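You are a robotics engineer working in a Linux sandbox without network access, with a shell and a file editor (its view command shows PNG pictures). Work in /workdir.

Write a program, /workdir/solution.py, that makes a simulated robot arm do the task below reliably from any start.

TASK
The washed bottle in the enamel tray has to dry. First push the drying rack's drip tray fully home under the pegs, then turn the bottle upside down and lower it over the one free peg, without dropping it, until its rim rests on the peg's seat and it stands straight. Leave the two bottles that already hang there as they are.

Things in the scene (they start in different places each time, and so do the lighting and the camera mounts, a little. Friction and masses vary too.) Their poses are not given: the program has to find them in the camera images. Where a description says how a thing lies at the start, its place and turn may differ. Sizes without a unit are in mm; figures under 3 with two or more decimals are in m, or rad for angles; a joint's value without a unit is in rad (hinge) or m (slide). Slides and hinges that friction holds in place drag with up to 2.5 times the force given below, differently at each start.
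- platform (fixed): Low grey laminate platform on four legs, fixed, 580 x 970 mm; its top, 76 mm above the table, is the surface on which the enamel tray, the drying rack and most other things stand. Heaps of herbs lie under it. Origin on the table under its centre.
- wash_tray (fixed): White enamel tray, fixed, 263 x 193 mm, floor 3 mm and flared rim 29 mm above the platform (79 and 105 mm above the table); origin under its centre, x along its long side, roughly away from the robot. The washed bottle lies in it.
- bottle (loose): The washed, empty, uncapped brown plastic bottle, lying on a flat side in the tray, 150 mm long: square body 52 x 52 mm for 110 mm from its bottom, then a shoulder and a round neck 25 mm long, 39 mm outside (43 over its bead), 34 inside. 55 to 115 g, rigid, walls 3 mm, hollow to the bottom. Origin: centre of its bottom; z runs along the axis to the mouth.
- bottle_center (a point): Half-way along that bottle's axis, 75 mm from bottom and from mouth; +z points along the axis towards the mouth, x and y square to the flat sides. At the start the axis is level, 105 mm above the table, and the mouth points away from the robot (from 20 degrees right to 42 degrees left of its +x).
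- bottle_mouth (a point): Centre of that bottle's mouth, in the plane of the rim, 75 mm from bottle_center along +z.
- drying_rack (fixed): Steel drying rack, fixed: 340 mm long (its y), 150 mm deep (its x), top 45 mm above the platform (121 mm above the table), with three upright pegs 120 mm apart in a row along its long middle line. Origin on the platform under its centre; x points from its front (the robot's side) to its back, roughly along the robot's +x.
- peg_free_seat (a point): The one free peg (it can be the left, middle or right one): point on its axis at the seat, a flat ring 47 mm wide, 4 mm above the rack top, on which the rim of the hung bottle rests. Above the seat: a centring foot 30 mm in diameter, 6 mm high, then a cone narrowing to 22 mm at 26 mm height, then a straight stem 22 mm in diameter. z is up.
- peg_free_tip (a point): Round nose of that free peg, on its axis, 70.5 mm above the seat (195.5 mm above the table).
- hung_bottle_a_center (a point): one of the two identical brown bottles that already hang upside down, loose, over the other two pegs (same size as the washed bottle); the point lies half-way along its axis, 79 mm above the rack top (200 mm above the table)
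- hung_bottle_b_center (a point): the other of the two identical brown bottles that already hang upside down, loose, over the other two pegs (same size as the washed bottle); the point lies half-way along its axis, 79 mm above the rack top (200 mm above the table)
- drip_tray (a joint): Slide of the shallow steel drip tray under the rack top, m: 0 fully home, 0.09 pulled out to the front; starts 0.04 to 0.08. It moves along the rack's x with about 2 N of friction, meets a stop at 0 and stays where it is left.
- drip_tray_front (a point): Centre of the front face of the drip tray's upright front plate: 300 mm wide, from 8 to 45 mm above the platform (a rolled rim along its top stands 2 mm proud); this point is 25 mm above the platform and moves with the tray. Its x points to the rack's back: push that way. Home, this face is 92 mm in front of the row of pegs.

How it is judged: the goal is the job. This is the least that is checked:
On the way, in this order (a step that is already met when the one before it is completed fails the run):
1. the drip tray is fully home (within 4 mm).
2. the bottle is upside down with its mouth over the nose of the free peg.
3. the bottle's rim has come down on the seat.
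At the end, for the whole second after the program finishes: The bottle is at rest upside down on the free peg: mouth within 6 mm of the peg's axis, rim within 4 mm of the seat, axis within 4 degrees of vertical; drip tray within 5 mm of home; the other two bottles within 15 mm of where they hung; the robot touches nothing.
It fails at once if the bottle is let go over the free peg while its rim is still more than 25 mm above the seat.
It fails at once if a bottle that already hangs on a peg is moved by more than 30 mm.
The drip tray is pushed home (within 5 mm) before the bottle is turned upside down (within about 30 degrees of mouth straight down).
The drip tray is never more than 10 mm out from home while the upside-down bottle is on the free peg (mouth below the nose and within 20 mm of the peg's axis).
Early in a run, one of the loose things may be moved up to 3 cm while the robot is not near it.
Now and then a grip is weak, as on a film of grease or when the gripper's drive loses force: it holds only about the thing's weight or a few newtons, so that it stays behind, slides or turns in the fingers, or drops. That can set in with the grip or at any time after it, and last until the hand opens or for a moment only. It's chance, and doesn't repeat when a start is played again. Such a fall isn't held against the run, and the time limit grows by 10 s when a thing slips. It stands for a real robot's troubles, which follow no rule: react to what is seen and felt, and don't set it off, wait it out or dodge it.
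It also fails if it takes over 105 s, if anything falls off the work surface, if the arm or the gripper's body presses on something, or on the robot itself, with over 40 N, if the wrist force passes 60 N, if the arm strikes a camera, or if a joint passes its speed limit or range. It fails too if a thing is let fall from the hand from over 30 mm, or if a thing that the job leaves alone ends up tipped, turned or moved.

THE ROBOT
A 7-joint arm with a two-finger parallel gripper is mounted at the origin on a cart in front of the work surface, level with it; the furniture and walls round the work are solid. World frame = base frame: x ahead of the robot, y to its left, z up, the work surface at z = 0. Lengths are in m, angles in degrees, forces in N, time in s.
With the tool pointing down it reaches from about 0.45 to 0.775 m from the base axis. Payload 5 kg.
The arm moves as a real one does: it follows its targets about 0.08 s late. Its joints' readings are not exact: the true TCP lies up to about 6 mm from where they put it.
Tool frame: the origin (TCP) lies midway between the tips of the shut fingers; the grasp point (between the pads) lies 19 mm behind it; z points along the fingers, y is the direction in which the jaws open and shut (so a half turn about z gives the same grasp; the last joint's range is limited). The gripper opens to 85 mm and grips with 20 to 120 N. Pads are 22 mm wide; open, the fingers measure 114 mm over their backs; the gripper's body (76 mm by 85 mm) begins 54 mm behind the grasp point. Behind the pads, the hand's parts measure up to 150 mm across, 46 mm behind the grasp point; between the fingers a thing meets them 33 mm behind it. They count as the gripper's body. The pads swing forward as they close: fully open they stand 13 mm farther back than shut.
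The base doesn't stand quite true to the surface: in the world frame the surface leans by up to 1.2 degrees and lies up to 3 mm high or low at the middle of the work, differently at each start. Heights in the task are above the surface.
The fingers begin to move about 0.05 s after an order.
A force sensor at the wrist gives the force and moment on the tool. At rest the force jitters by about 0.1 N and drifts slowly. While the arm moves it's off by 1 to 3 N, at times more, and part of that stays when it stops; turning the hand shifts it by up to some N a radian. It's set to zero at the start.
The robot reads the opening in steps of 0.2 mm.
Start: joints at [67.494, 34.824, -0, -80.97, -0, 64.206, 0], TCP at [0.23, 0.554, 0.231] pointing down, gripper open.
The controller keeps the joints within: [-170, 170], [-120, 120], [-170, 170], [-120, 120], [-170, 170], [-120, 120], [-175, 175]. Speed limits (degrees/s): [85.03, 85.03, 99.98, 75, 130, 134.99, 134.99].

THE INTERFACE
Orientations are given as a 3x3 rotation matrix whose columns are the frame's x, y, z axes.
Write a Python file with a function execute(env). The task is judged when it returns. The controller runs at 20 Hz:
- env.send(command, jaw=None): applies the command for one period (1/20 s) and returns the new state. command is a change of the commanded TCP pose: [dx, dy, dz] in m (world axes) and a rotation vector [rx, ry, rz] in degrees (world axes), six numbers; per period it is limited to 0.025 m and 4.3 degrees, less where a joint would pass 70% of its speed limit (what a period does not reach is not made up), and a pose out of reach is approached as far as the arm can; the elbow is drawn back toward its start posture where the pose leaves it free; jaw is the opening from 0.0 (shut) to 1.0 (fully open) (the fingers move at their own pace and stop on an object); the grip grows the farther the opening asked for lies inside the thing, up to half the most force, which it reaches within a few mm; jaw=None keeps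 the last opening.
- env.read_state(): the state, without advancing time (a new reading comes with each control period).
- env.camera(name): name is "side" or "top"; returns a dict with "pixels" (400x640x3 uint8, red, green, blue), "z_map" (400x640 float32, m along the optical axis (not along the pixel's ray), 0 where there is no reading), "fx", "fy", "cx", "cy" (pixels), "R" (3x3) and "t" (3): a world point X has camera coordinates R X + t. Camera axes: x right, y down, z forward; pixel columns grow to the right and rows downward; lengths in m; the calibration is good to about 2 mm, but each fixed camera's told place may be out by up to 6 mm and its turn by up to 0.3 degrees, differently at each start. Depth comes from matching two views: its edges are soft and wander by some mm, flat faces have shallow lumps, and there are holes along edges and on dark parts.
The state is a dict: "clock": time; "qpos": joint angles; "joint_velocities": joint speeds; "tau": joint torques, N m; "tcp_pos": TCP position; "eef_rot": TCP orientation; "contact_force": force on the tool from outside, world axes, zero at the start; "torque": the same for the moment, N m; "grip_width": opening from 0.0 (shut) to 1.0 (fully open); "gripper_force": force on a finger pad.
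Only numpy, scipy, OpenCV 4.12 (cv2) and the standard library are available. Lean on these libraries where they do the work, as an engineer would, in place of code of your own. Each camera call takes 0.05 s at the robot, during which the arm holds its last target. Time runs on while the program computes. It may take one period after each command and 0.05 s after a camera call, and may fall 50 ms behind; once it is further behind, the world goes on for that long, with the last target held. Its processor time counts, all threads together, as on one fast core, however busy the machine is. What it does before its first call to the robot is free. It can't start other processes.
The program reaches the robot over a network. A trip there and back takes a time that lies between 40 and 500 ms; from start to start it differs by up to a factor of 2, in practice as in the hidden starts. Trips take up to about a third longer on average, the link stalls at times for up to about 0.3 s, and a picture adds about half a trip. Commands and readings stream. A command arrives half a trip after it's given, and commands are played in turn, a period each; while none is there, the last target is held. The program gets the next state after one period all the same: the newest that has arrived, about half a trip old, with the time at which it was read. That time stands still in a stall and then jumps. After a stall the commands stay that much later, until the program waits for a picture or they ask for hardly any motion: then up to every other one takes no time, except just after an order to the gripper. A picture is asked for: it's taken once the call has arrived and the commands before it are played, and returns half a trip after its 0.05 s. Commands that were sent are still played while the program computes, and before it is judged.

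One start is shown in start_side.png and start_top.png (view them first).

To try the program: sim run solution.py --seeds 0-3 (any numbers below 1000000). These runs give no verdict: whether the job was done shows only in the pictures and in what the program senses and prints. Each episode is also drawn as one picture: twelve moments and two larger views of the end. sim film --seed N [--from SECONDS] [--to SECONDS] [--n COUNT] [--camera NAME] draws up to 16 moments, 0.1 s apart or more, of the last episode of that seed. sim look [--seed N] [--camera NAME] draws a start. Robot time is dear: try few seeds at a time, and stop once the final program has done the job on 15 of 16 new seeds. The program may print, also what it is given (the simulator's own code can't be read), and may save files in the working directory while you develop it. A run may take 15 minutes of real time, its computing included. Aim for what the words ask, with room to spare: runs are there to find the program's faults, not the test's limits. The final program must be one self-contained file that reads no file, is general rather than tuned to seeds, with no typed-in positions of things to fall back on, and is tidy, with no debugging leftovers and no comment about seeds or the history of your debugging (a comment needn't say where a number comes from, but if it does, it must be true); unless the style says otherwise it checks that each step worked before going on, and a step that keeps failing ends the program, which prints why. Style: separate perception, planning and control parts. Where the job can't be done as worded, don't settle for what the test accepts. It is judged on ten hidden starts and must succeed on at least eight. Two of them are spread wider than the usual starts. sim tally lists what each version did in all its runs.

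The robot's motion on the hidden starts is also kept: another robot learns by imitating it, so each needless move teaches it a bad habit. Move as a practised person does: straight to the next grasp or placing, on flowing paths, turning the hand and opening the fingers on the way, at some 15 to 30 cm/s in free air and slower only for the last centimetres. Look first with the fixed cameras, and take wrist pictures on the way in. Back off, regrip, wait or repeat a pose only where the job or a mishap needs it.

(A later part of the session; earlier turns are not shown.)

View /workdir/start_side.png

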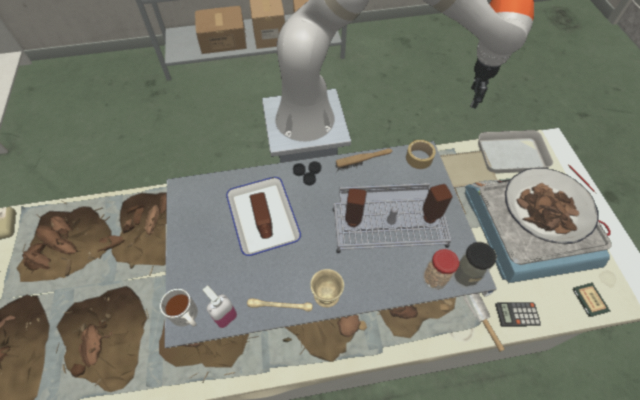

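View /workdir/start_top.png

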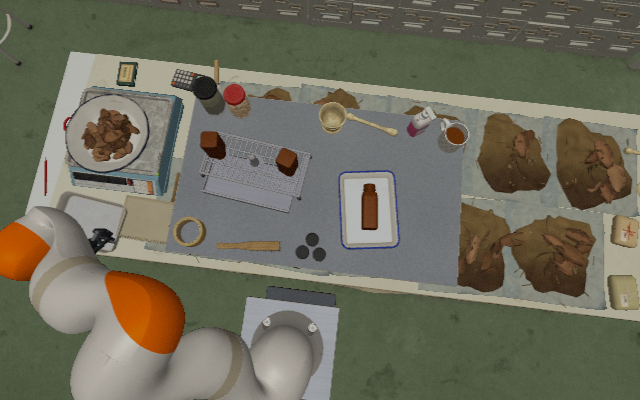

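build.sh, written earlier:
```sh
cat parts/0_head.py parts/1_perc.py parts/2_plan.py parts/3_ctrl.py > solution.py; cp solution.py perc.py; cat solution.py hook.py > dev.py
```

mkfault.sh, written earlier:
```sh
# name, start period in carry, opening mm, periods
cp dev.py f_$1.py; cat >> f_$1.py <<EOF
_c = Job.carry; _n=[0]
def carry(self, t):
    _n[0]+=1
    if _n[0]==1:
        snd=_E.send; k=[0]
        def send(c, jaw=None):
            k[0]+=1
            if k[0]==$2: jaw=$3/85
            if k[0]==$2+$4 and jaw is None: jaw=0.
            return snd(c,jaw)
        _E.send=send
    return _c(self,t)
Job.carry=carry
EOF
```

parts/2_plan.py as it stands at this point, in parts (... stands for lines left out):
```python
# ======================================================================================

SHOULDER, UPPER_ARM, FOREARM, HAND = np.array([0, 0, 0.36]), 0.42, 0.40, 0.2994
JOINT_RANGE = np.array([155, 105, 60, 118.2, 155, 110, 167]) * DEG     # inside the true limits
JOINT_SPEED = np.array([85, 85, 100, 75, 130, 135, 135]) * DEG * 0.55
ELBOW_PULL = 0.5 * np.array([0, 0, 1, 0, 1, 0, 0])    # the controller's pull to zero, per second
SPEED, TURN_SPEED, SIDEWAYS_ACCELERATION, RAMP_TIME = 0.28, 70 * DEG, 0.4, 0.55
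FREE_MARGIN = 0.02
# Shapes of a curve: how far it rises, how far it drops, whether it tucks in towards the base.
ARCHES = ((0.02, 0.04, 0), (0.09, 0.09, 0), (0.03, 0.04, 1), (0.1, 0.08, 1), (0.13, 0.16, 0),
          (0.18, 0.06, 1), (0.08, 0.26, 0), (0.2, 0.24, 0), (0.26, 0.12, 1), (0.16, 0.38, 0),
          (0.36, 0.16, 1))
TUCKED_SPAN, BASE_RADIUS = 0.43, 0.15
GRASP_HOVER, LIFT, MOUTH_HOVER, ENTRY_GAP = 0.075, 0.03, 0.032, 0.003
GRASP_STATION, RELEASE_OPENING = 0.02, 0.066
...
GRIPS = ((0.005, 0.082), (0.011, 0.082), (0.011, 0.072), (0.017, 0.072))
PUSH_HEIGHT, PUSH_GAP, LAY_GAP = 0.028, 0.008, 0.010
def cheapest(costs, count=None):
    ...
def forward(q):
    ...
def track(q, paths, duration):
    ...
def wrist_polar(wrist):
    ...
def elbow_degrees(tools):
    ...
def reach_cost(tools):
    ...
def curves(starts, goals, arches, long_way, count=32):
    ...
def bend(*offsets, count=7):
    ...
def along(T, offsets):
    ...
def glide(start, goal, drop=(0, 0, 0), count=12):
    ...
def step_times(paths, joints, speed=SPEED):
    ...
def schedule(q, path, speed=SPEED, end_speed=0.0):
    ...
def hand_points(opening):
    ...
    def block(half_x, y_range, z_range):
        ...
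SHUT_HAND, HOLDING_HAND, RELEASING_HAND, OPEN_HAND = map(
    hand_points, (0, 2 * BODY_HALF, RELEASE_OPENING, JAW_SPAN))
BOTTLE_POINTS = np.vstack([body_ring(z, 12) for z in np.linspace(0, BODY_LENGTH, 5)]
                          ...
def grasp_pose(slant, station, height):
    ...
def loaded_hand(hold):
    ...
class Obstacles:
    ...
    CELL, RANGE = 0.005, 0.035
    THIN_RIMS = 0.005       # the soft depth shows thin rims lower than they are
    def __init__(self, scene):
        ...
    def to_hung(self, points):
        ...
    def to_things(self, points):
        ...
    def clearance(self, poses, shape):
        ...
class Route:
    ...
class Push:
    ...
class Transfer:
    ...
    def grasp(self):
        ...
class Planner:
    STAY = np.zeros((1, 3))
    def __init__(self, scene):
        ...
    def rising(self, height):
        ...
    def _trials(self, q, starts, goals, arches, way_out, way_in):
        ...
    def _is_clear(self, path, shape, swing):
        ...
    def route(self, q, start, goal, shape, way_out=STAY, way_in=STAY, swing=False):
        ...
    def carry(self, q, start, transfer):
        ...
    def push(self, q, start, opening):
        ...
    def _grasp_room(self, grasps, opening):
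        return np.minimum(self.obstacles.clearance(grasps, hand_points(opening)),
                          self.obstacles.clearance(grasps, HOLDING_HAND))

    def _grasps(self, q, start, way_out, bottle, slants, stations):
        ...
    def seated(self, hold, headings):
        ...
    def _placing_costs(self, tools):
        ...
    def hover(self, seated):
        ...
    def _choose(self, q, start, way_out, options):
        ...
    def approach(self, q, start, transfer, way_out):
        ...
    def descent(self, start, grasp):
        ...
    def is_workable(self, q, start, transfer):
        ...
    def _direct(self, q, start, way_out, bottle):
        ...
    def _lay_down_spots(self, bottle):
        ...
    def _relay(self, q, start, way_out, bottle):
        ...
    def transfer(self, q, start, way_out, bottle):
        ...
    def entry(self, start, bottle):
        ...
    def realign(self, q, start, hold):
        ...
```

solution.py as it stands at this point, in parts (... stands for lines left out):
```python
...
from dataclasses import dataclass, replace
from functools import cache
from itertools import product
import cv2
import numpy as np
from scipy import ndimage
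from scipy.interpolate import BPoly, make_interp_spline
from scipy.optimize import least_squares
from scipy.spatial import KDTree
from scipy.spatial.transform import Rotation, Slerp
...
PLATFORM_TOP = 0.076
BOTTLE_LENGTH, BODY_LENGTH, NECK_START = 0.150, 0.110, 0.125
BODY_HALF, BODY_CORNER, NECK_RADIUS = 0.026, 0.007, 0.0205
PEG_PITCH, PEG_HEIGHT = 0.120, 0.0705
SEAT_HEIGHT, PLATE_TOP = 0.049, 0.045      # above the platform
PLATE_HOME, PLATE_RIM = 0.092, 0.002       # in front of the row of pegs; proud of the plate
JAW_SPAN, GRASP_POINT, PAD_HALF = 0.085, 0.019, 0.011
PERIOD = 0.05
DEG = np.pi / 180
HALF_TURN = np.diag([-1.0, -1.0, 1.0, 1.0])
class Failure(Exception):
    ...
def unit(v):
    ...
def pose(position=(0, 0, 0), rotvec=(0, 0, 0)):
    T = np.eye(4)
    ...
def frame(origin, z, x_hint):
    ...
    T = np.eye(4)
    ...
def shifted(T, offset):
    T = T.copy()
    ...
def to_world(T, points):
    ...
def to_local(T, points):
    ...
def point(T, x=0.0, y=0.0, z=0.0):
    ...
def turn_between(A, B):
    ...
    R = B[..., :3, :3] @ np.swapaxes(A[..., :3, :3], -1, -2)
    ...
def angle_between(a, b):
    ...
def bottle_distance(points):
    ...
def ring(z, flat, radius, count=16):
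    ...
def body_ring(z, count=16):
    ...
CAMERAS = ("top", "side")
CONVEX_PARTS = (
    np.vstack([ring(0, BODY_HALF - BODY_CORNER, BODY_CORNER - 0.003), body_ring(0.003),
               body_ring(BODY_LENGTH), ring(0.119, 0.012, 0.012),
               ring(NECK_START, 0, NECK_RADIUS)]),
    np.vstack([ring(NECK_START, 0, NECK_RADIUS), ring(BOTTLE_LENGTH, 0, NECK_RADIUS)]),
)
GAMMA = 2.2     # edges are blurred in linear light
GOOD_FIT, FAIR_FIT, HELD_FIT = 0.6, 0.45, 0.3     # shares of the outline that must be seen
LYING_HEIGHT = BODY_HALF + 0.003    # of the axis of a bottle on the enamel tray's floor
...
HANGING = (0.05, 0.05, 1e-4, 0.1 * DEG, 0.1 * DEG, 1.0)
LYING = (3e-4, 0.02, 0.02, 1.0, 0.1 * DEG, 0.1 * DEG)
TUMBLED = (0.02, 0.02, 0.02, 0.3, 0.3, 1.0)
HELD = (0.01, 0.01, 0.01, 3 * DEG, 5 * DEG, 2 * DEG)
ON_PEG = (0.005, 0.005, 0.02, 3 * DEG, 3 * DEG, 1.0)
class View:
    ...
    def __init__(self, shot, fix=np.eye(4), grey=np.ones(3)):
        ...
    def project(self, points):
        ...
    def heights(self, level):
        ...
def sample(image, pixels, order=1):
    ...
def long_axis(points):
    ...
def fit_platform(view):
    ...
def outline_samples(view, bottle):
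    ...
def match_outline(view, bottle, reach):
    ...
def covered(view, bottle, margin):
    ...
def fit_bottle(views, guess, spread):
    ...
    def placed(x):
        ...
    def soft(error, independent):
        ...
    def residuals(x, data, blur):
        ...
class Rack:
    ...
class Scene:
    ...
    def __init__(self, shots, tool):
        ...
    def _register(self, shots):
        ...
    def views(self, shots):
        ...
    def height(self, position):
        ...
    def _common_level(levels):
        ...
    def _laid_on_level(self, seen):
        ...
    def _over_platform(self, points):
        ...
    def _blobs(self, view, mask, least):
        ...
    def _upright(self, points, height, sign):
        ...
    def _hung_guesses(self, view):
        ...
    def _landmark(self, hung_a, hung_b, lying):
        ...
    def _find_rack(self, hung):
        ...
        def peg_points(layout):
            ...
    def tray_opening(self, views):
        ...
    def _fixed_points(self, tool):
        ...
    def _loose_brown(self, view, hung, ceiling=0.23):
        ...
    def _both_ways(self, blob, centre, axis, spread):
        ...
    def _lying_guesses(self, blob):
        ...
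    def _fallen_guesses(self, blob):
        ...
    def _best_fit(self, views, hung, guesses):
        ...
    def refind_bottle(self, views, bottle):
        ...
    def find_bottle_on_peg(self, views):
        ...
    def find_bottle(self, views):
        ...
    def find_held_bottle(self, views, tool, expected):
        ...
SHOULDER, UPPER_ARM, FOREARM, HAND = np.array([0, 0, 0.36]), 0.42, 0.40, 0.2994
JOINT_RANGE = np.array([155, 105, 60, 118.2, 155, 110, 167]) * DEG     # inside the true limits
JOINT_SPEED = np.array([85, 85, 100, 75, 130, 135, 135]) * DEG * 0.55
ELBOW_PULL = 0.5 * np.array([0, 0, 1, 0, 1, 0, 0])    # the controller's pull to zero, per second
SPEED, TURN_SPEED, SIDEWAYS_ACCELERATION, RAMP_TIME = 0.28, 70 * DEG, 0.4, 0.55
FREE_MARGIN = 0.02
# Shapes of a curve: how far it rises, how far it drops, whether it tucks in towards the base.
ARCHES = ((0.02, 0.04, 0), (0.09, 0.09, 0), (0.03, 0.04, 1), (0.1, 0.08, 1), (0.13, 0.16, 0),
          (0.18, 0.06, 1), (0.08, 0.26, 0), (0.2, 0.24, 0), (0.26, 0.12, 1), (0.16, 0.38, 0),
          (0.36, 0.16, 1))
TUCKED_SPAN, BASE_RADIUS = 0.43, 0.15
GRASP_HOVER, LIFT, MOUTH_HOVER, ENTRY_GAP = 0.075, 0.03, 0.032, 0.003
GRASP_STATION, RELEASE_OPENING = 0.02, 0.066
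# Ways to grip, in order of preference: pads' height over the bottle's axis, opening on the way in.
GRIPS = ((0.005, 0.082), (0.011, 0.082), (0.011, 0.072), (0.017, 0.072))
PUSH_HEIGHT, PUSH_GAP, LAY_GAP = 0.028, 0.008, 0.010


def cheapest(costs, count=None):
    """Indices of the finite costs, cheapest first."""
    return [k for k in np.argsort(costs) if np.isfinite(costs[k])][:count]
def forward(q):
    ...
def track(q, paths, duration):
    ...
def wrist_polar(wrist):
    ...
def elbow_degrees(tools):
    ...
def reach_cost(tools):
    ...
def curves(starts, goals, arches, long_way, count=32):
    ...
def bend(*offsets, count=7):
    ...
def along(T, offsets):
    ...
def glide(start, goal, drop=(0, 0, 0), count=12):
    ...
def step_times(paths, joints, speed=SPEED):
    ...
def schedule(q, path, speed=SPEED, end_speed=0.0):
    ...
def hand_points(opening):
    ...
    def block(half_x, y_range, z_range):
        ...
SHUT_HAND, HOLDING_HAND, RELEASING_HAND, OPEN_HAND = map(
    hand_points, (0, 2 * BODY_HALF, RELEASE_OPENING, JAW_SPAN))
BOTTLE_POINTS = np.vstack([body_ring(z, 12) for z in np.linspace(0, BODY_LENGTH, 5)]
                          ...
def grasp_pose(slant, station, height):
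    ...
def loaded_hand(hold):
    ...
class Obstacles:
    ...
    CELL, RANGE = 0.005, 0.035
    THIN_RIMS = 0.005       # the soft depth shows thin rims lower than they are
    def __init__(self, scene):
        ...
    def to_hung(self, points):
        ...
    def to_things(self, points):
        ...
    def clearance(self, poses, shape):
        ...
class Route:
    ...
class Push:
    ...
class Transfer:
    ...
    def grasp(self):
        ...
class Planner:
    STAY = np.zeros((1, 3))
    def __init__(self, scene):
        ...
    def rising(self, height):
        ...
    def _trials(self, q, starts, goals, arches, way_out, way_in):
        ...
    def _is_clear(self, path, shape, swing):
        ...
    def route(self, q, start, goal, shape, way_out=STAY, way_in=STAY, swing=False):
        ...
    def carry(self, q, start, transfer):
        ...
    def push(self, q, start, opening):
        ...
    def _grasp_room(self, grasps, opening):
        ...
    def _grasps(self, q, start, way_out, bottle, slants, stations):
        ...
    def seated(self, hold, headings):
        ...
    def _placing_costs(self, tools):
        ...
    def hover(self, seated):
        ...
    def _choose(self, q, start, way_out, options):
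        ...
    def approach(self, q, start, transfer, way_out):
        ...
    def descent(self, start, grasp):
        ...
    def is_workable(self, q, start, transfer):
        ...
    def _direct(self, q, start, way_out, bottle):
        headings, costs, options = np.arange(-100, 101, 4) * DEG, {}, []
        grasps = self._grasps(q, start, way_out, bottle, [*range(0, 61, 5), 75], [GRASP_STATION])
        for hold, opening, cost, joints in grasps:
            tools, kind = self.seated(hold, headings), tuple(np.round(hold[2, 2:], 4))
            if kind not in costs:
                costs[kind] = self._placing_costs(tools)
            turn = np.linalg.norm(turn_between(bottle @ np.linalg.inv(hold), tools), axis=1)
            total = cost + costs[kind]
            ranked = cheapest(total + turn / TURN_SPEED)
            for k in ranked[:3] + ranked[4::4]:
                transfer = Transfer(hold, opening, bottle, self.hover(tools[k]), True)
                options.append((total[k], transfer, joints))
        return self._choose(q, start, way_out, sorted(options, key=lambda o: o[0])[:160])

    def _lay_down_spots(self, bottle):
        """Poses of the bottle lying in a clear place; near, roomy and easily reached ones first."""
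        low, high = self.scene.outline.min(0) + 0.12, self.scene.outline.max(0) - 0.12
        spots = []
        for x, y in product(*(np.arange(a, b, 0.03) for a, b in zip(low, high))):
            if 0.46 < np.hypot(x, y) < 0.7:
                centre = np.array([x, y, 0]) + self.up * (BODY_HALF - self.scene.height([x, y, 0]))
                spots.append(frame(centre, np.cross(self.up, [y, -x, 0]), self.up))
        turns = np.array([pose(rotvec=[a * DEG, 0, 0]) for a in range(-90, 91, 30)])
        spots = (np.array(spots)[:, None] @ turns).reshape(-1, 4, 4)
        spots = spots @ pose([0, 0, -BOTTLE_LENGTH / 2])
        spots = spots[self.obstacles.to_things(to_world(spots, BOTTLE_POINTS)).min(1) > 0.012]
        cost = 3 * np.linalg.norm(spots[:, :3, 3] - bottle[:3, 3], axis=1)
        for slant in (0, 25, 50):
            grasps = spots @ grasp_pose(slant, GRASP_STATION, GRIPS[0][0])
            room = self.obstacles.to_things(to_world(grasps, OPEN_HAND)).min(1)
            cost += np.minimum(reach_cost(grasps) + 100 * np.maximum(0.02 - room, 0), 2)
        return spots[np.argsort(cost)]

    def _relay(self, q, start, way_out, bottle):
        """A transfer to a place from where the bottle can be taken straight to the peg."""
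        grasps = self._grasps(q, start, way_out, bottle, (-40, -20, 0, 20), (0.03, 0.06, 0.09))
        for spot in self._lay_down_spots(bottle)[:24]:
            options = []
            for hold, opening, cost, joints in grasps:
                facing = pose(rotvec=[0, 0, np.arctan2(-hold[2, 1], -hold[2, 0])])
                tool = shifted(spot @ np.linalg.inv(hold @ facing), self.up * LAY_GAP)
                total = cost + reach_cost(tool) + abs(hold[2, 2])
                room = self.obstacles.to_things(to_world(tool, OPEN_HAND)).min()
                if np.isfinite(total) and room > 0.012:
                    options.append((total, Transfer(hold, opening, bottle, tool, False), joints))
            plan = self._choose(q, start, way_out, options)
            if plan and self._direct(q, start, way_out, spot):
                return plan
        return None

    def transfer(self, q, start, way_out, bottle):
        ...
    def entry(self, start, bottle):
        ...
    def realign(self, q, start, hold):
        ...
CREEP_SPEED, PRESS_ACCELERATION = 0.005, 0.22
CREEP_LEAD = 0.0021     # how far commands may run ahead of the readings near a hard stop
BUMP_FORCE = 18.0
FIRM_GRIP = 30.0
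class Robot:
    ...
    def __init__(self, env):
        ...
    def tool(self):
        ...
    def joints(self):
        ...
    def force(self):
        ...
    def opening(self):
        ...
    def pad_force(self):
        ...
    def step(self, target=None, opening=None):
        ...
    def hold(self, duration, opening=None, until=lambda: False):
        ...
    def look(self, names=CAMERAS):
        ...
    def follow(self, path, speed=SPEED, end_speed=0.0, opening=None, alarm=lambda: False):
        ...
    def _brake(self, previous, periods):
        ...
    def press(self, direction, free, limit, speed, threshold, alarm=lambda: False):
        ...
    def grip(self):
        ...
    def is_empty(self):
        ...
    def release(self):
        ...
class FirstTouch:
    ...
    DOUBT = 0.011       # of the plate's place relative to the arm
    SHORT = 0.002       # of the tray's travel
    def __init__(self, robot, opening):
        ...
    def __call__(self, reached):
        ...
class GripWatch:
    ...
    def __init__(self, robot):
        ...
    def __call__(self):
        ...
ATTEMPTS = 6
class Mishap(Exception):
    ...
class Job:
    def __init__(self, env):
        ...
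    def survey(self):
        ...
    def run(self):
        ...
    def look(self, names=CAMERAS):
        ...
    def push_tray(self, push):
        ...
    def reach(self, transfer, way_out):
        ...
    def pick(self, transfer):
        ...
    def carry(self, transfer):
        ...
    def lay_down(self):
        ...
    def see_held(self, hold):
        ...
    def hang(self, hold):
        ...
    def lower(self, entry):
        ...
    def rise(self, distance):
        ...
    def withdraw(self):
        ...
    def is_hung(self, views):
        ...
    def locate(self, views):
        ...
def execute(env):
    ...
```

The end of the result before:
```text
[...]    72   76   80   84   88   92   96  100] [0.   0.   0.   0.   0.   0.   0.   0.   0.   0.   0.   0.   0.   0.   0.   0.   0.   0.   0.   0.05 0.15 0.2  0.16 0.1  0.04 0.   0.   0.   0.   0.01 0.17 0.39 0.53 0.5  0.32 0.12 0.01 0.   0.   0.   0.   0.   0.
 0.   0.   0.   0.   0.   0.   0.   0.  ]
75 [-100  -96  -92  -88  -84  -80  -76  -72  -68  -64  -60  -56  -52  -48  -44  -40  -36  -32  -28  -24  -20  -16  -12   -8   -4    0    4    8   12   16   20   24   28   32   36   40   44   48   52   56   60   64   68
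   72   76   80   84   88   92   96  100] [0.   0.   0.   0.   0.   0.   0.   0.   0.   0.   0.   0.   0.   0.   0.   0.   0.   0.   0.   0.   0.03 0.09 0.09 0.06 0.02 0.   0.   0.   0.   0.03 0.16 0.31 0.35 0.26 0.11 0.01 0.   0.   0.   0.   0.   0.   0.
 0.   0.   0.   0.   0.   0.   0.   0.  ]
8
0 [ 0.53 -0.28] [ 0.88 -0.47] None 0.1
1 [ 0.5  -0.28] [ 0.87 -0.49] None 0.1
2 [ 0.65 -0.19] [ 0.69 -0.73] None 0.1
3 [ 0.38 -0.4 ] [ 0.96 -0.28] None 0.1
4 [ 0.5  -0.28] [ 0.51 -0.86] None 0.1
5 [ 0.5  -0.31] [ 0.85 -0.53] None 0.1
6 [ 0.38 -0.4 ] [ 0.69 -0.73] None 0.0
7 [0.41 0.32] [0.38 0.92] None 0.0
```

```bash
cd /workdir && python3 - <<'EOF'
p='parts/2_plan.py'; s=open(p).read()
a=s.index("        cost = 3 * np.linalg.norm(spots"); b=s.index("    def _relay(")
s=s[:a]+'''        ease = np.full(len(spots), np.inf)
        for slant in range(0, 61, 10):
            grasp = grasp_pose(slant, GRASP_STATION, GRIPS[1][0])
            placing = self._placing_costs(self.seated(np.linalg.inv(grasp), HEADINGS)).min()
            room = self.obstacles.to_things(to_world(spots @ grasp, OPEN_HAND)).min(1)
            tight = 300 * np.maximum(0.015 - room, 0)
            ease = np.minimum(ease, placing + reach_cost(spots @ grasp) + tight)
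        return spots[cheapest(ease + 3 * np.linalg.norm(spots[:, :3, 3] - bottle[:3, 3], axis=1))]

'''+s[b:]
s=s.replace("for a in range(-90, 91, 30)","for a in range(-120, 121, 15)")
s=s.replace("        headings, costs, options = np.arange(-100, 101, 4) * DEG, {}, []\n","        costs, options = {}, []\n").replace("self.seated(hold, headings), tuple","self.seated(hold, HEADINGS), tuple")
s=s.replace("GRASP_STATION, RELEASE_OPENING = 0.02, 0.066\n","GRASP_STATION, RELEASE_OPENING = 0.02, 0.066\nHEADINGS = np.arange(-100, 101, 4) * DEG     # ways the hand may point at the peg\n")
s=s.replace("in a clear place; near, roomy and easily reached ones first.","in a clear place; near ones with a good grasp come first.")
open(p,'w').write(s)
EOF
sh build.sh; awk 'length>100{print FILENAME": "FNR}' solution.py
for i in 0 1 2 3; do OMP_NUM_THREADS=1 python3 t6.py $((i*60)) $((i*60+60)) > log/syn$i.txt 2>&1 & done; wait; cat log/syn[0-3].txt | grep -c peg;  cat log/syn[0-3].txt | grep -E 'RELAY|FAIL|NOCARRY|Error|ok 0' | cut -c1-200;for i in 0 1 2 3; do OMP_NUM_THREADS=1 python3 t8.py $i $((i+4)) $((i+8)) > log/sp$i.txt 2>&1 & done; wait; cat log/sp?.txt | grep -E 'relay|FAIL|start|Err'
```

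```text
229
2 rack 0.57 0.07  14 k  0 open 66 bottle 0.52 -0.29 -32 FAIL the bottle lies where it cannot be gripped and carried
11 rack 0.55 0.12   4 k  1 open 65 bottle 0.42 -0.20 -46 THEN 1 t0.8 pushroom 22 63 RELAY sl -0 hd -174 room -73 T 3.2 ok 1 rmin 0.45 | T 2.2 ok 1 minJ6 37 vmax 0.45 zmax 0.17 cl 34
13 rack 0.65 0.22  14 k  1 open 79 bottle 0.41 -0.17  22 THEN 1 t0.5 pushroom 14 24 RELAY sl -0 hd -174 room -73 T 2.7 ok 1 rmin 0.45 | T 2.6 ok 1 minJ6 36 vmax 0.34 zmax 0.17 cl 28
69 rack 0.61 0.13  16 k  0 open 67 bottle 0.49 -0.23  13 THEN 1 t0.5 pushroom 13 72 RELAY sl 0 hd -174 room -73 T 2.6 ok 1 rmin 0.51 | T 2.1 ok 1 minJ6 41 vmax 0.51 zmax 0.17 cl 32
85 rack 0.54 0.12  -2 k  0 open 61 bottle 0.57 -0.24 -26 THEN 1 t0.7 pushroom 25 27 RELAY sl -0 hd -174 room -73 T 3.1 ok 1 rmin 0.57 | T 2.9 ok 1 minJ6 48 vmax 0.40 zmax 0.17 cl 20
113 rack 0.54 0.03 -16 k  0 open 68 bottle 0.49 -0.28   7 THEN 1 t0.9 pushroom 27 23 RELAY sl -0 hd -174 room -73 T 3.6 ok 1 rmin 0.55 | T 3.2 ok 1 minJ6 45 vmax 0.46 zmax 0.17 cl 35
142 rack 0.53 0.02   7 k  0 open 58 bottle 0.55 -0.30 -27 THEN 1 t0.9 pushroom 23 37 RELAY sl -0 hd -174 room -73 T 2.6 ok 1 rmin 0.62 | T 1.5 ok 1 minJ6 52 vmax 0.44 zmax 0.17 cl 35
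168 rack 0.57 0.00  14 k  0 open 57 bottle 0.52 -0.39 -43 THEN 1 t0.6 pushroom 26 54 RELAY sl -0 hd -174 room -73 T 2.6 ok 1 rmin 0.48 | T 3.0 ok 1 minJ6 40 vmax 0.40 zmax 0.17 cl 24
170 rack 0.64 0.25  16 k -1 open 67 bottle 0.43 -0.16 -51 THEN 1 t0.4 pushroom 17 24 RELAY sl -0 hd -174 room -73 T 2.7 ok 1 rmin 0.45 | T 2.7 ok 1 minJ6 36 vmax 0.33 zmax 0.17 cl 31
189 rack 0.60 0.03  -2 k  0 open 56 bottle 0.42 -0.44 -31 THEN 1 t0.9 pushroom 16 63 RELAY sl -0 hd -174 room -73 T 3.0 ok 1 rmin 0.56 | T 2.2 ok 1 minJ6 46 vmax 0.29 zmax 0.17 cl 27
193 rack 0.60 0.06   9 k  0 open 71 bottle 0.40 -0.34   5 THEN 1 t0.5 pushroom 17 50 RELAY sl -0 hd -174 room -73 T 2.7 ok 1 rmin 0.50 | T 1.4 ok 1 minJ6 40 vmax 0.31 zmax 0.17 cl 33
start 0 230 spots; first [ 0.45 -0.32  0.1 ] [0.77 0.64 0.  ]
start 4 231 spots; first [ 0.5  -0.34  0.1 ] [ 1.   -0.08 -0.01]
   [ 0.36 -0.12] hd   46: relay 0.3s ->[ 0.47 -0.16] peg 0.1s
   [ 0.37 -0.1 ] hd   43: relay 0.3s ->[ 0.47 -0.17] peg 0.1s
start 8 105 spots; first [ 0.53 -0.26  0.1 ] [ 0.98 -0.19 -0.01]
   [0.46 0.09] hd   25: relay 0.4s ->[ 0.5  -0.03] peg 0.2s
   [ 0.69 -0.42] hd -106: relay 0.3s ->[ 0.53 -0.27] peg 0.1s
   [ 0.37 -0.14] hd   49: relay 0.3s ->[ 0.54 -0.27] peg 0.1s
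start 1 269 spots; first [ 0.42 -0.41  0.1 ] [-0.49 -0.87  0.01]
   [ 0.47 -0.02] hd   19: relay 0.4s ->[0.48 0.04] peg 0.2s
   [ 0.52 -0.42] hd  141: relay 0.4s ->[ 0.59 -0.35] peg 0.2s
   [ 0.65 -0.33] hd -151: relay 0.4s ->[ 0.57 -0.37] peg 0.3s
   [ 0.45 -0.02] hd    0: relay 0.4s ->[0.47 0.05] peg 0.2s
start 5 639 spots; first [ 0.41 -0.38  0.1 ] [ 1.    0.05 -0.  ]
   [ 0.61 -0.42] hd  110: relay 0.8s ->[ 0.63 -0.32] peg 0.1s
   [ 0.42 -0.1 ] hd  -51: relay 0.4s ->[ 0.5  -0.08] peg 0.1s
start 9 636 spots; first [ 0.46 -0.38  0.11] [ 1.    0.09 -0.02]
   [ 0.69 -0.29] hd  127: relay 0.4s ->[ 0.67 -0.19] peg 0.1s
start 2 491 spots; first [ 0.57 -0.32  0.1 ] [0.86 0.51 0.01]
   [ 0.33 -0.29] hd  -86: relay 0.4s ->[ 0.45 -0.17] peg 0.1s
start 6 81 spots; first [ 0.45 -0.32  0.1 ] [ 0.77  0.64 -0.01]
   [ 0.69 -0.37] hd   68: relay 0.4s ->[ 0.66 -0.2 ] peg 0.2s
   [ 0.69 -0.41] hd -138: FAIL 0.1
   [ 0.68 -0.31] hd  146: relay 0.3s ->[ 0.65 -0.2 ] peg 0.2s
start 10 610 spots; first [ 0.48 -0.19  0.1 ] [0.37 0.93 0.01]
   [ 0.39 -0.17] hd  -41: relay 0.5s ->[ 0.45 -0.13] peg 0.2s
   [ 0.49 -0.09] hd -148: relay 0.4s ->[ 0.54 -0.16] peg 0.1s
   [ 0.66 -0.2 ] hd  176: relay 0.5s ->[ 0.63 -0.25] peg 0.4s
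start 3 64 spots; first [ 0.53 -0.23  0.1 ] [0.99 0.11 0.02]
   [ 0.48 -0.4 ] hd  -20: relay 0.4s ->[ 0.47 -0.41] peg 0.2s
   [ 0.62 -0.44] hd -158: relay 0.4s ->[ 0.56 -0.41] peg 0.2s
   [ 0.63 -0.45] hd   71: relay 1.1s ->[ 0.56 -0.41] peg 0.2s
start 7 133 spots; first [ 0.45 -0.29  0.1 ] [ 1.   -0.05  0.01]
   [ 0.63 -0.4 ] hd  105: relay 0.3s ->[ 0.57 -0.41] peg 0.1s
   [ 0.69 -0.26] hd  123: relay 0.3s ->[ 0.66 -0.23] peg 0.1s
start 11 411 spots; first [ 0.47 -0.26  0.1 ] [0.86 0.51 0.  ]
   [0.4 0.1] hd   75: relay 0.5s ->[ 0.47 -0.05] peg 0.3s
   [ 0.61 -0.02] hd -116: relay 0.8s ->[ 0.65 -0.05] peg 0.3s
   [ 0.62 -0.41] hd -160: relay 2.5s ->[ 0.68 -0.17] peg 0.1s
```

```bash
cd /workdir && sh mkfault.sh drop 52 60 5 && sim run f_drop.py --seeds 17 2>&1 | tail -60
```

```bash
cd /workdir && sim run solution.py --seeds 100-103 2>&1 | tail -40
```

```text
seed 17: stopped at 21.86 s: the arm or the gripper's body pressed on something with over 40 N (gripper body on mortar_c5) (21.86 s, 1.18 s of it while the program computed)
  peaks (forces smoothed over 0.04 s; joint_speed as a share of its limit): {'wrist_N': 42.87, 'joint_speed': 0.51}
  printed:
         1.1 tray_opening [0:0] Fmax 0 55.2
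         1.4 transfer [0:0] Fmax 0 peg 1 slant 50 head -59
         6.2 press [47:96] Fmax 16 reached 67.2 free 65.5 F [-12.4   1.3   9.3] touch 12.3 open 55.2
        10.7 tray_opening [176:176] Fmax 0 -3.3
        10.8 reach [96:176] Fmax 27 moved [0. 0. 0.]
        12.6 pick [176:212] Fmax 4 w 51.1 pad 62
       carry raised Mishap('the bottle slid out of the fingers') 212 285
    the bottle slid out of the fingers; looking again
        16.5 withdraw [285:290] Fmax 2 
        17.6 find_bottle_on_peg [290:290] Fmax 0 False
        17.6 locate [290:290] Fmax 0 mouth-seat [145.8 -83.6 -20.3] tilt 90.0
        18.0 transfer [290:290] Fmax 0 peg 0 slant -20 head 121
        20.7 reach [290:333] Fmax 3 moved [0. 0. 0.]
    log 60112 min pad while held 62.0683479309082
seed 17 drawn, picture: /workdir/pics/film_35_17.png
1 run
```

```text
seed 100: ran (24.88 s, 0.8 s of it while the program computed)
  peaks (forces smoothed over 0.04 s; joint_speed as a share of its limit): {'wrist_N': 26.03, 'joint_speed': 0.48}
  printed:
    the drip tray is home and the bottle hangs on the free peg
seed 101: ran (25.53 s, 0.86 s of it while the program computed)
  peaks (forces smoothed over 0.04 s; joint_speed as a share of its limit): {'wrist_N': 24.29, 'joint_speed': 0.5}
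  printed:
    the drip tray is home and the bottle hangs on the free peg
seed 102: ran (25.76 s, 0.84 s of it while the program computed)
  peaks (forces smoothed over 0.04 s; joint_speed as a share of its limit): {'wrist_N': 28.32, 'joint_speed': 0.44}
  printed:
    the drip tray is home and the bottle hangs on the free peg
seed 103: ran (26.31 s, 0.8 s of it while the program computed)
  peaks (forces smoothed over 0.04 s; joint_speed as a share of its limit): {'wrist_N': 28.78, 'joint_speed': 0.47}
  printed:
    the drip tray is home and the bottle hangs on the free peg
seed 100 drawn, picture: /workdir/pics/film_39_100.png
seed 101 drawn, picture: /workdir/pics/film_39_101.png
seed 102 drawn, picture: /workdir/pics/film_39_102.png
seed 103 drawn, picture: /workdir/pics/film_39_103.png
4 run
```

View /workdir/pics/film_35_17.png

View /workdir/pics/film_39_100.png

```bash
cd /workdir && cat show.py; python3 show.py 60112 333:360
```

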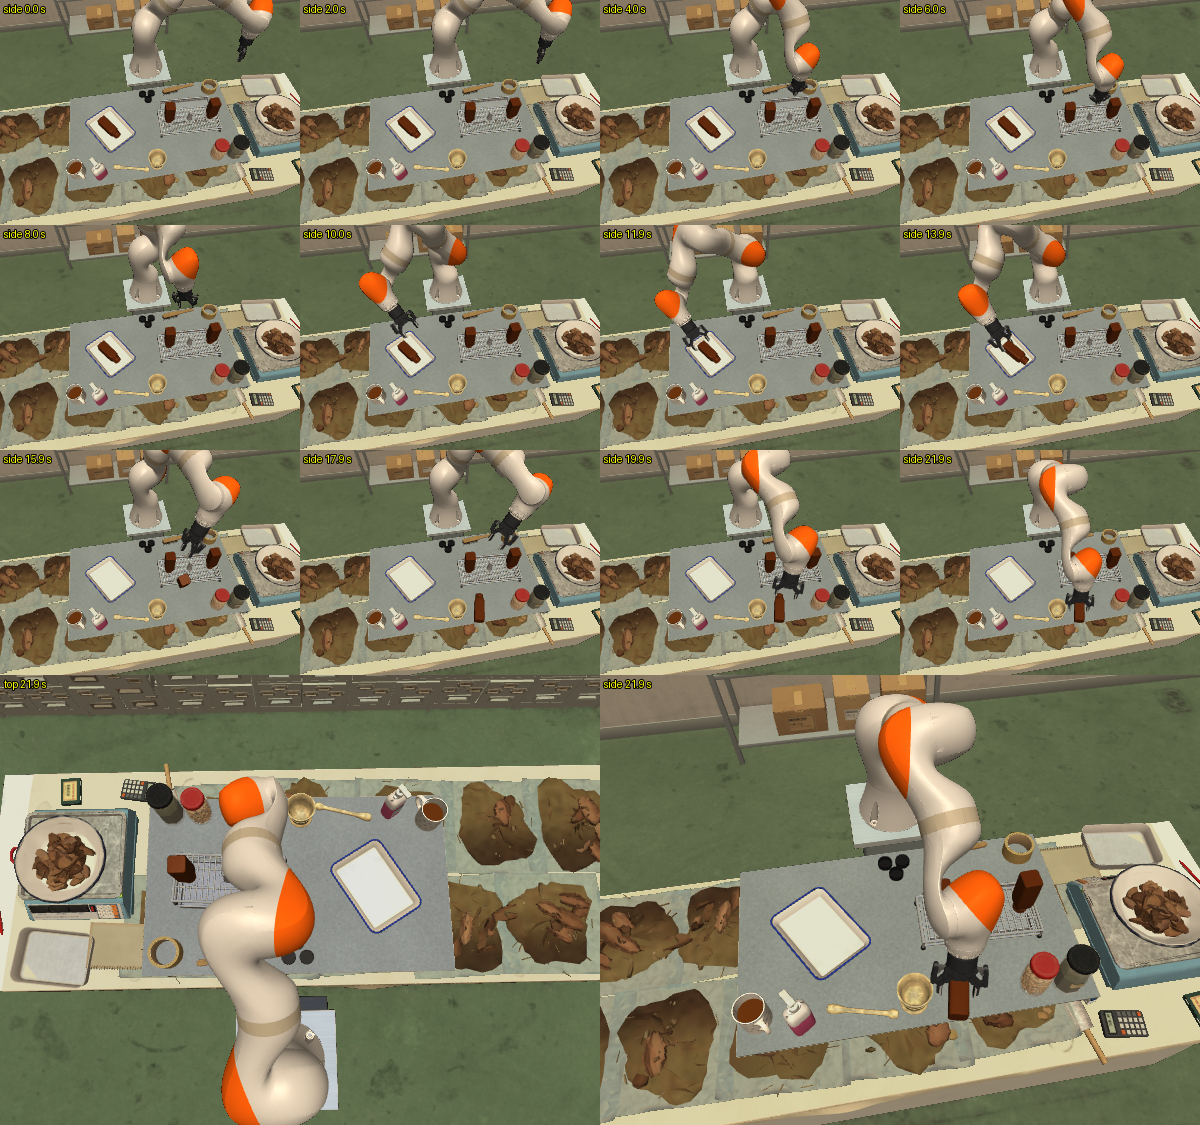

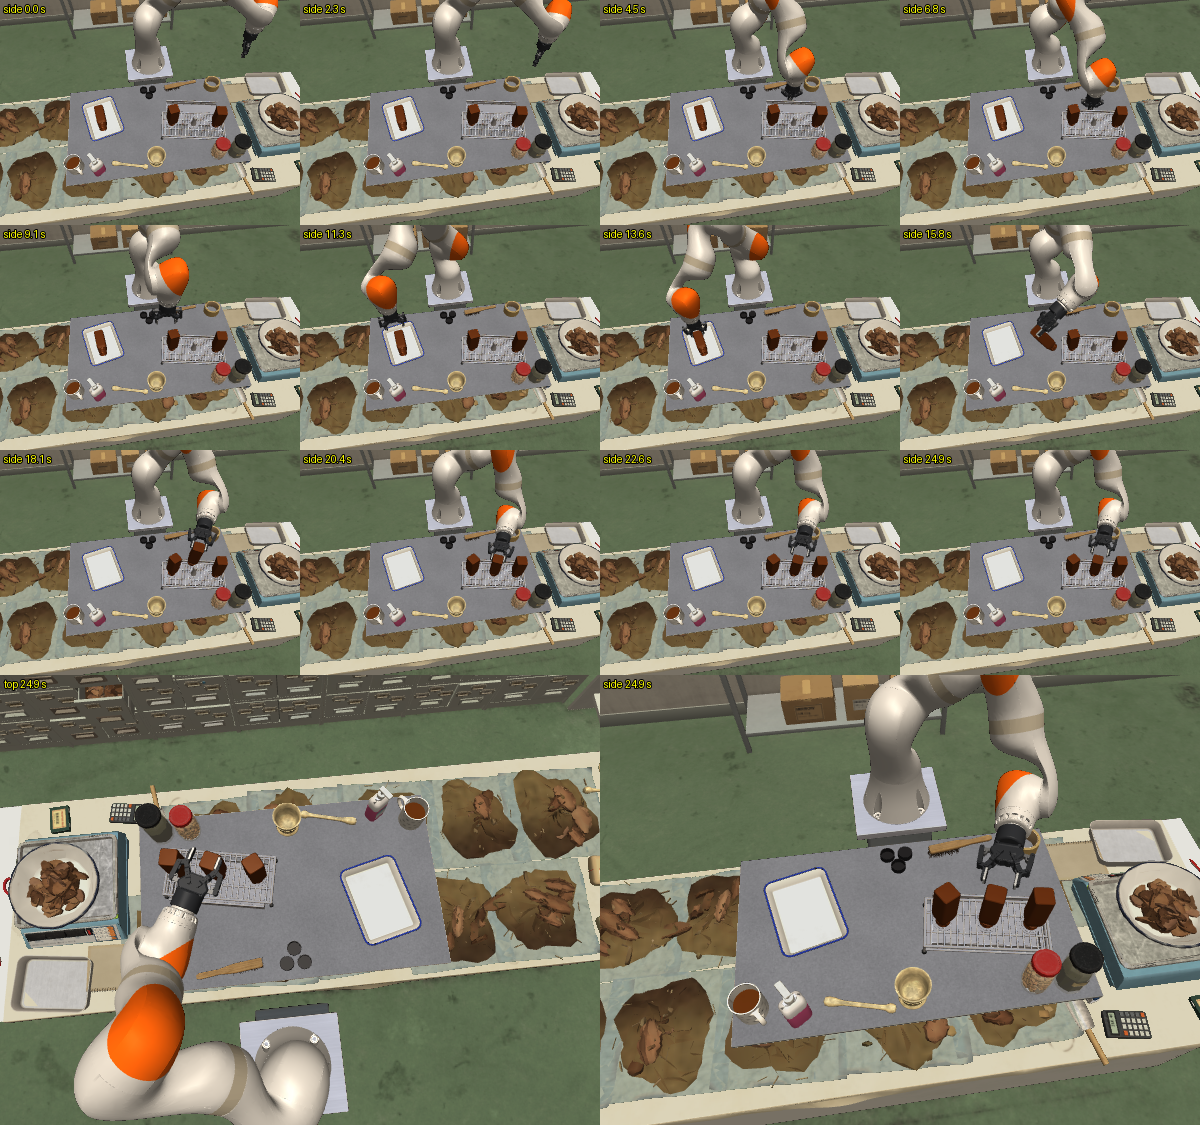

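```text
import numpy as np,pickle,sys
np.set_printoptions(precision=1,suppress=True,linewidth=220)
L,P=pickle.load(open('log/r%s.pkl'%sys.argv[1],'rb'))
for a in sys.argv[2:]:
  a=[int(x) for x in a.split(':')]
  for i in range(*a):
    c,j,s=L[i]; print(i,'%.2f'%s['clock'],c[:3]*1e3,'' if j is None else '%.2f'%j,s['tcp_pos']*1e3,s['contact_force'],np.round(s['torque']*100),'w %.1f g %.1f'%(s['grip_width']*85,s['gripper_force']))
  print()
333 20.71 [ 0.   0.  -0.1]  [790.5  50.2 174.2] [ 0.4 -0.1  0.3] [ 6. 39.  2.] w 82.0 g 0.0
334 20.76 [ 0.   0.  -0.4]  [790.5  50.1 174.2] [ 0.5 -0.2  0.4] [ 7. 39.  2.] w 82.0 g 0.0
335 20.81 [ 0.  0. -1.]  [790.5  50.1 174.2] [ 0.5 -0.1  0.2] [ 7. 38.  2.] w 82.0 g 0.0
336 20.87 [ 0.  0. -2.]  [790.5  50.1 174.2] [ 0.4 -0.2  0.2] [ 7. 39.  2.] w 82.0 g 0.0
337 20.92 [ 0.   0.  -3.1]  [790.5  50.1 174.2] [ 0.5 -0.1  0.4] [ 7. 39.  2.] w 82.0 g 0.0
338 20.98 [ 0.   0.1 -4.4]  [790.5  50.1 174.2] [ 0.4 -0.2  0.3] [ 7. 39.  2.] w 82.0 g 0.0
339 21.03 [ 0.   0.1 -5.5]  [790.5  50.1 174.1] [ 0.5 -0.3  0.6] [ 7. 39.  2.] w 82.0 g 0.0
340 21.04 [ 0.   0.1 -6.5]  [790.5  50.1 174.1] [ 0.6 -0.1  0.5] [ 7. 38.  2.] w 82.0 g 0.0
341 21.08 [ 0.   0.1 -7.1]  [790.5  50.1 173.8] [ 0.8 -0.2  0.6] [ 7. 38.  3.] w 82.0 g 0.0
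342 21.13 [ 0.   0.1 -7.4]  [790.5  50.2 173.2] [ 0.6 -0.8  1. ] [ 7. 39.  3.] w 82.0 g 0.0
343 21.20 [ 0.   0.1 -7.4]  [790.6  50.2 171.3] [ 0.2 -0.6  1.1] [ 7. 38.  3.] w 82.0 g 0.0
344 21.25 [ 0.   0.1 -7.1]  [790.6  50.2 169. ] [-0.  -0.1  0.8] [ 7. 39.  2.] w 82.0 g 0.0
345 21.33 [ 0.   0.1 -6.5]  [790.7  50.3 163.2] [ 0.2 -0.7  2.3] [ 7. 38.  3.] w 82.0 g 0.0
346 21.38 [ 0.   0.1 -5.5]  [790.7  50.4 157.9] [-0.7  0.2  1.1] [ 7. 37.  3.] w 82.0 g 0.0
347 21.43 [ 0.   0.1 -4.4]  [790.7  50.5 151.5] [-0.2  0.4  1.5] [ 7. 39.  2.] w 82.0 g 0.0
348 21.48 [ 0.   0.  -3.1]  [790.7  50.6 144.6] [0.4 0.3 0.5] [ 7. 39.  2.] w 82.0 g 0.0
349 21.51 [ 0.  0. -2.]  [790.7  50.7 140.9] [ 0.2  0.1 -0.5] [ 7. 38.  2.] w 82.0 g 0.0
350 21.56 [ 0.  0. -1.]  [790.7  50.8 133.5] [ 0.9 -0.5 -0.1] [ 7. 39.  2.] w 82.0 g 0.0
351 21.62 [ 0.   0.  -0.4]  [790.6  50.9 124. ] [ 0.9 -0.3 -0. ] [ 7. 40.  2.] w 82.0 g 0.0
352 21.68 [ 0.   0.  -0.1]  [790.6  51.  117.4] [ 0.8  0.3 -0.9] [ 8. 40.  2.] w 82.0 g 0.0
353 21.72 [0. 0. 0.] 0.80 [790.6  51.1 112.6] [-1.1  0.4 -1.4] [ 8. 40.  2.] w 82.0 g 0.0
Traceback (most recent call last):
  File "/workdir/show.py", line 7, in <module>
    c,j,s=L[i]; print(i,'%.2f'%s['clock'],c[:3]*1e3,'' if j is None else '%.2f'%j,s['tcp_pos']*1e3,s['contact_force'],np.round(s['torque']*100),'w %.1f g %.1f'%(s['grip_width']*85,s['gripper_force']))
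          ~^^^
IndexError: list index out of range
```

```bash
cd /workdir && cat > t10.py <<'EOF'
from perc import *
import pickle
np.set_printoptions(precision=1,suppress=True,linewidth=220)
L,Pi=pickle.load(open('log/r60112.pkl','rb'))
S=Scene({n:p for n,_,p,_ in Pi[:2]},frame(Pi[0][3]['tcp_pos'],[0,0,-1],[1,0,0])); P=Planner(S)
s=L[-1][2]; T=np.eye(4); T[:3,:3]=s['eef_rot']; T[:3,3]=[.7906,.0512,.101]
for dz in (0,.005,.01):
    pts=to_world(shifted(T,[0,0,dz]),hand_points(.082)); d=P.obstacles.to_things(pts); k=d.argmin(); print(d[k]*1e3,hand_points(.082)[k]*1e3,pts[k]*1e3)
im=np.full((800,1600,3),255,np.uint8)
def px(p,o=0): return (int(400+(p[1]+.01)*3000)+o,int(750-(p[2]-.07)*3000))
for v,c in zip(S.first,((255,0,0),(0,160,0))):
    p=v.points[v.valid]; p=p[(abs(p[:,0]-.80)<.03)&(abs(p[:,1])<.13)]
    for a in p: cv2.circle(im,px(a),2,c,-1)
p=S.fixed; p=p[(abs(p[:,0]-.80)<.03)&(abs(p[:,1])<.13)]
for a in p: cv2.circle(im,px(a,800),2,(0,0,0),-1)
for a in to_world(T,hand_points(.082)):
    for o in (0,800): cv2.circle(im,px(a,o),3,(0,0,255),-1)
cv2.imwrite('pics/m.png',im)
EOF
python3 t10.py; sim film --seed 17 --from 21.4 --to 21.9 --n 4 --camera side
```

View /workdir/pics/m.png

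```text
5.3896437 [ 14.   73.5 -54.9] [767.6 -19.8 156.2]
7.4497123 [ 14.   73.5 -54.9] [767.6 -19.8 161.2]
9.676905 [ 14.   73.5 -54.9] [767.6 -19.8 166.2]
picture: /workdir/pics/part_0_17.png
```

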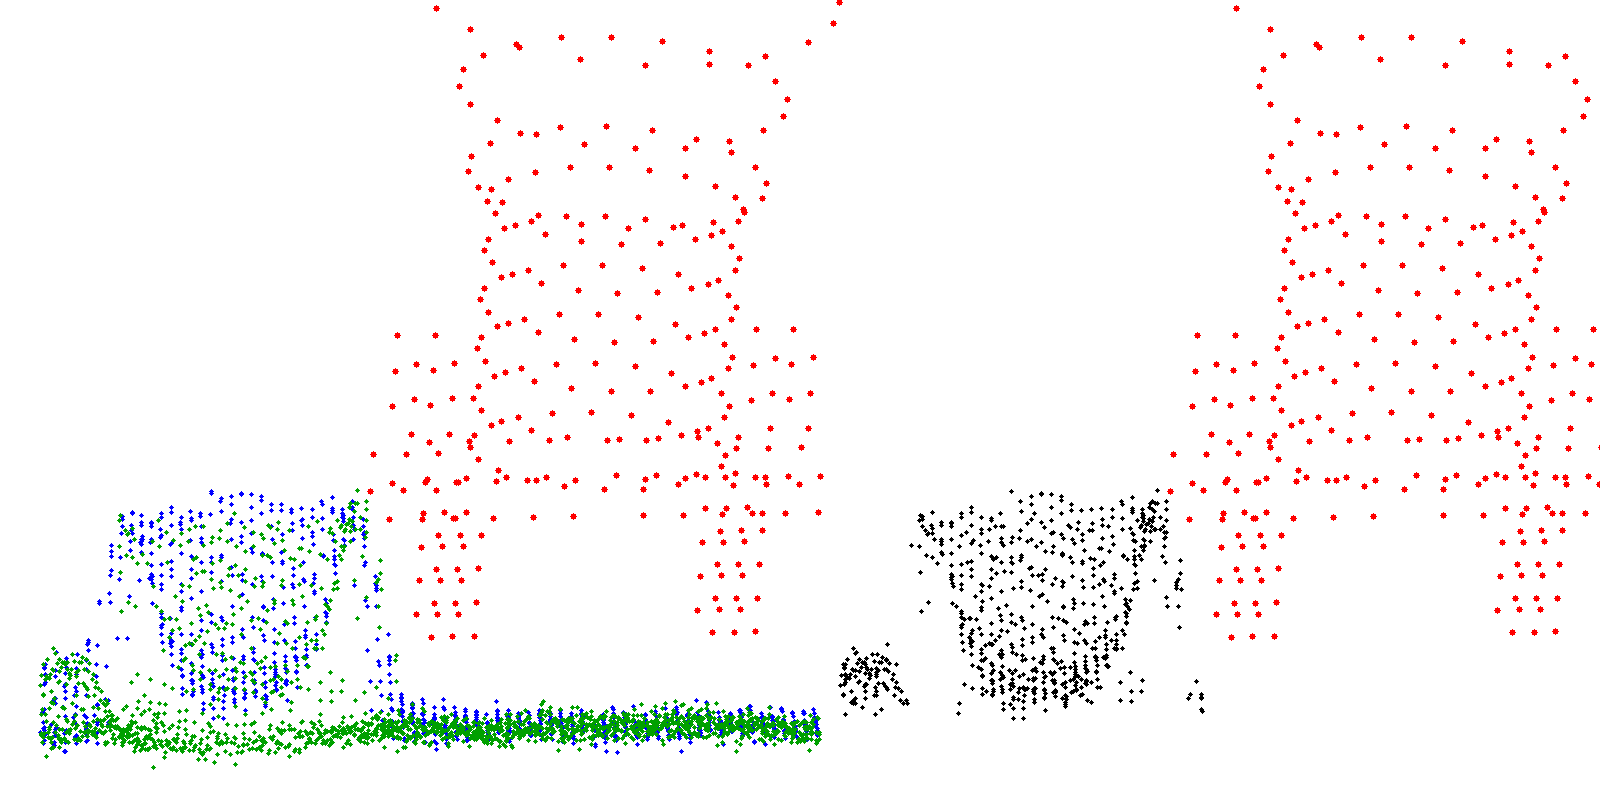

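```bash
cd /workdir && for i in 0 1 2 3; do cp log/syn$i.txt log/old$i.txt; done; OMP_NUM_THREADS=1 python3 t4.py | grep -E '^[0-9]' | cut -d' ' -f1,6- | sed 's/seat.*peg//' > log/t4old.txt
python3 - <<'EOF'
p='parts/2_plan.py'; s=open(p).read()
s=s.replace('''        return np.minimum(self.obstacles.clearance(grasps, hand_points(opening)),
                          self.obstacles.clearance(grasps, HOLDING_HAND))
''','''        """Room round the hand as it closes, less an extra margin for its unyielding body."""
        hand = np.vstack([hand_points(opening), HOLDING_HAND])
        body = hand[:, 2] < -0.05
        return np.minimum(self.obstacles.clearance(grasps, hand[~body]),
                          self.obstacles.clearance(grasps, hand[body]) - BODY_MARGIN)
''')
s=s.replace("FREE_MARGIN = 0.02\n","FREE_MARGIN, BODY_MARGIN = 0.02, 0.009\n")
open(p,'w').write(s)
EOF
sh build.sh; OMP_NUM_THREADS=1 python3 t4.py | grep -E '^[0-9]' | cut -d' ' -f1,6- | sed 's/seat.*peg//' > log/t4new.txt; paste log/t4old.txt log/t4new.txt
cat >> t10.py <<'EOF'
n,k,p,st=Pi[3]; V=S.views({n:p for n,_,p,_ in Pi[3:5]}); b=S.find_bottle(V); T=np.eye(4); T[:3,:3]=st['eef_rot']; T[:3,3]=st['tcp_pos']
tr=P.transfer(st['qpos']*DEG,T,P.lift_off,b); print(tr.to_peg,tr.opening,tr.grasp[:3,3]*1e3,np.arcsin(tr.hold[2,2])/DEG,P.obstacles.clearance(tr.grasp,hand_points(tr.opening)),P._grasp_room(tr.grasp,tr.opening))
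EOF
python3 t10.py
for i in 0 1 2 3; do OMP_NUM_THREADS=1 python3 t6.py $((i*60)) $((i*60+60)) > log/syn$i.txt 2>&1 & done; wait; cat log/syn[0-3].txt | grep -c peg;  cat log/syn[0-3].txt | grep -E 'RELAY|FAIL|NOCARRY|Error|ok 0' | cut -c1-100
```

```text
0 0.20  slant 50 head -64 room 28 groom 12	0 0.20  slant 40 head 68 room 35 groom 14
1 0.10  slant 15 head -12 room 17 groom 17	1 0.11  slant 15 head -12 room 17 groom 17
2 0.22  slant -0 head -16 room 25 groom 19	2 0.20  slant -0 head -16 room 25 groom 19
3 0.23  slant -0 head -36 room 35 groom 19	3 0.24  slant -0 head -36 room 35 groom 19
4 0.16  slant 25 head 84 room 35 groom 15	4 0.16  slant 25 head 84 room 35 groom 15
5 0.19  slant 0 head -56 room 35 groom 19	5 0.18  slant 0 head -56 room 35 groom 19
6 0.27  slant 5 head -64 room 35 groom 18	6 0.24  slant 5 head -64 room 35 groom 18
7 0.11  slant 10 head 68 room 35 groom 17	7 0.11  slant 10 head 68 room 35 groom 17
8 0.11  slant 15 head 84 room 35 groom 16	8 0.10  slant 15 head 84 room 35 groom 16
9 0.17  slant -0 head -40 room 35 groom 19	9 0.16  slant -0 head -40 room 35 groom 19
10 0.13  slant 15 head -28 room 20 groom 17	10 0.12  slant 15 head -28 room 20 groom 17
11 0.12  slant 5 head -24 room 22 groom 18	11 0.12  slant 5 head -24 room 22 groom 18
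5.3896437 [ 14.   73.5 -54.9] [767.6 -19.8 156.2]
7.4497123 [ 14.   73.5 -54.9] [767.6 -19.8 161.2]
9.676905 [ 14.   73.5 -54.9] [767.6 -19.8 166.2]
False 0.082 [761.6  58.4  99.2] -19.999999999999996 0.014512693509459496 0.005512693509459496
229
2 rack 0.57 0.07  14 k  0 open 66 bottle 0.52 -0.29 -32 FAIL the bottle lies where it cannot be grip
11 rack 0.55 0.12   4 k  1 open 65 bottle 0.42 -0.20 -46 THEN 1 t0.7 pushroom 22 63 RELAY sl -0 hd -
13 rack 0.65 0.22  14 k  1 open 79 bottle 0.41 -0.17  22 THEN 1 t0.5 pushroom 14 24 RELAY sl -0 hd -
69 rack 0.61 0.13  16 k  0 open 67 bottle 0.49 -0.23  13 THEN 1 t0.5 pushroom 13 72 RELAY sl 0 hd -1
85 rack 0.54 0.12  -2 k  0 open 61 bottle 0.57 -0.24 -26 THEN 1 t0.6 pushroom 25 27 RELAY sl -0 hd -
113 rack 0.54 0.03 -16 k  0 open 68 bottle 0.49 -0.28   7 THEN 1 t0.8 pushroom 27 23 RELAY sl -0 hd 
142 rack 0.53 0.02   7 k  0 open 58 bottle 0.55 -0.30 -27 THEN 1 t1.0 pushroom 23 37 RELAY sl -20 hd
168 rack 0.57 0.00  14 k  0 open 57 bottle 0.52 -0.39 -43 THEN 1 t0.5 pushroom 26 54 RELAY sl -0 hd 
170 rack 0.64 0.25  16 k -1 open 67 bottle 0.43 -0.16 -51 THEN 1 t0.4 pushroom 17 24 RELAY sl -0 hd 
189 rack 0.60 0.03  -2 k  0 open 56 bottle 0.42 -0.44 -31 THEN 1 t1.1 pushroom 16 63 RELAY sl -0 hd 
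193 rack 0.60 0.06   9 k  0 open 71 bottle 0.40 -0.34   5 THEN 1 t0.5 pushroom 17 50 RELAY sl -0 hd
```

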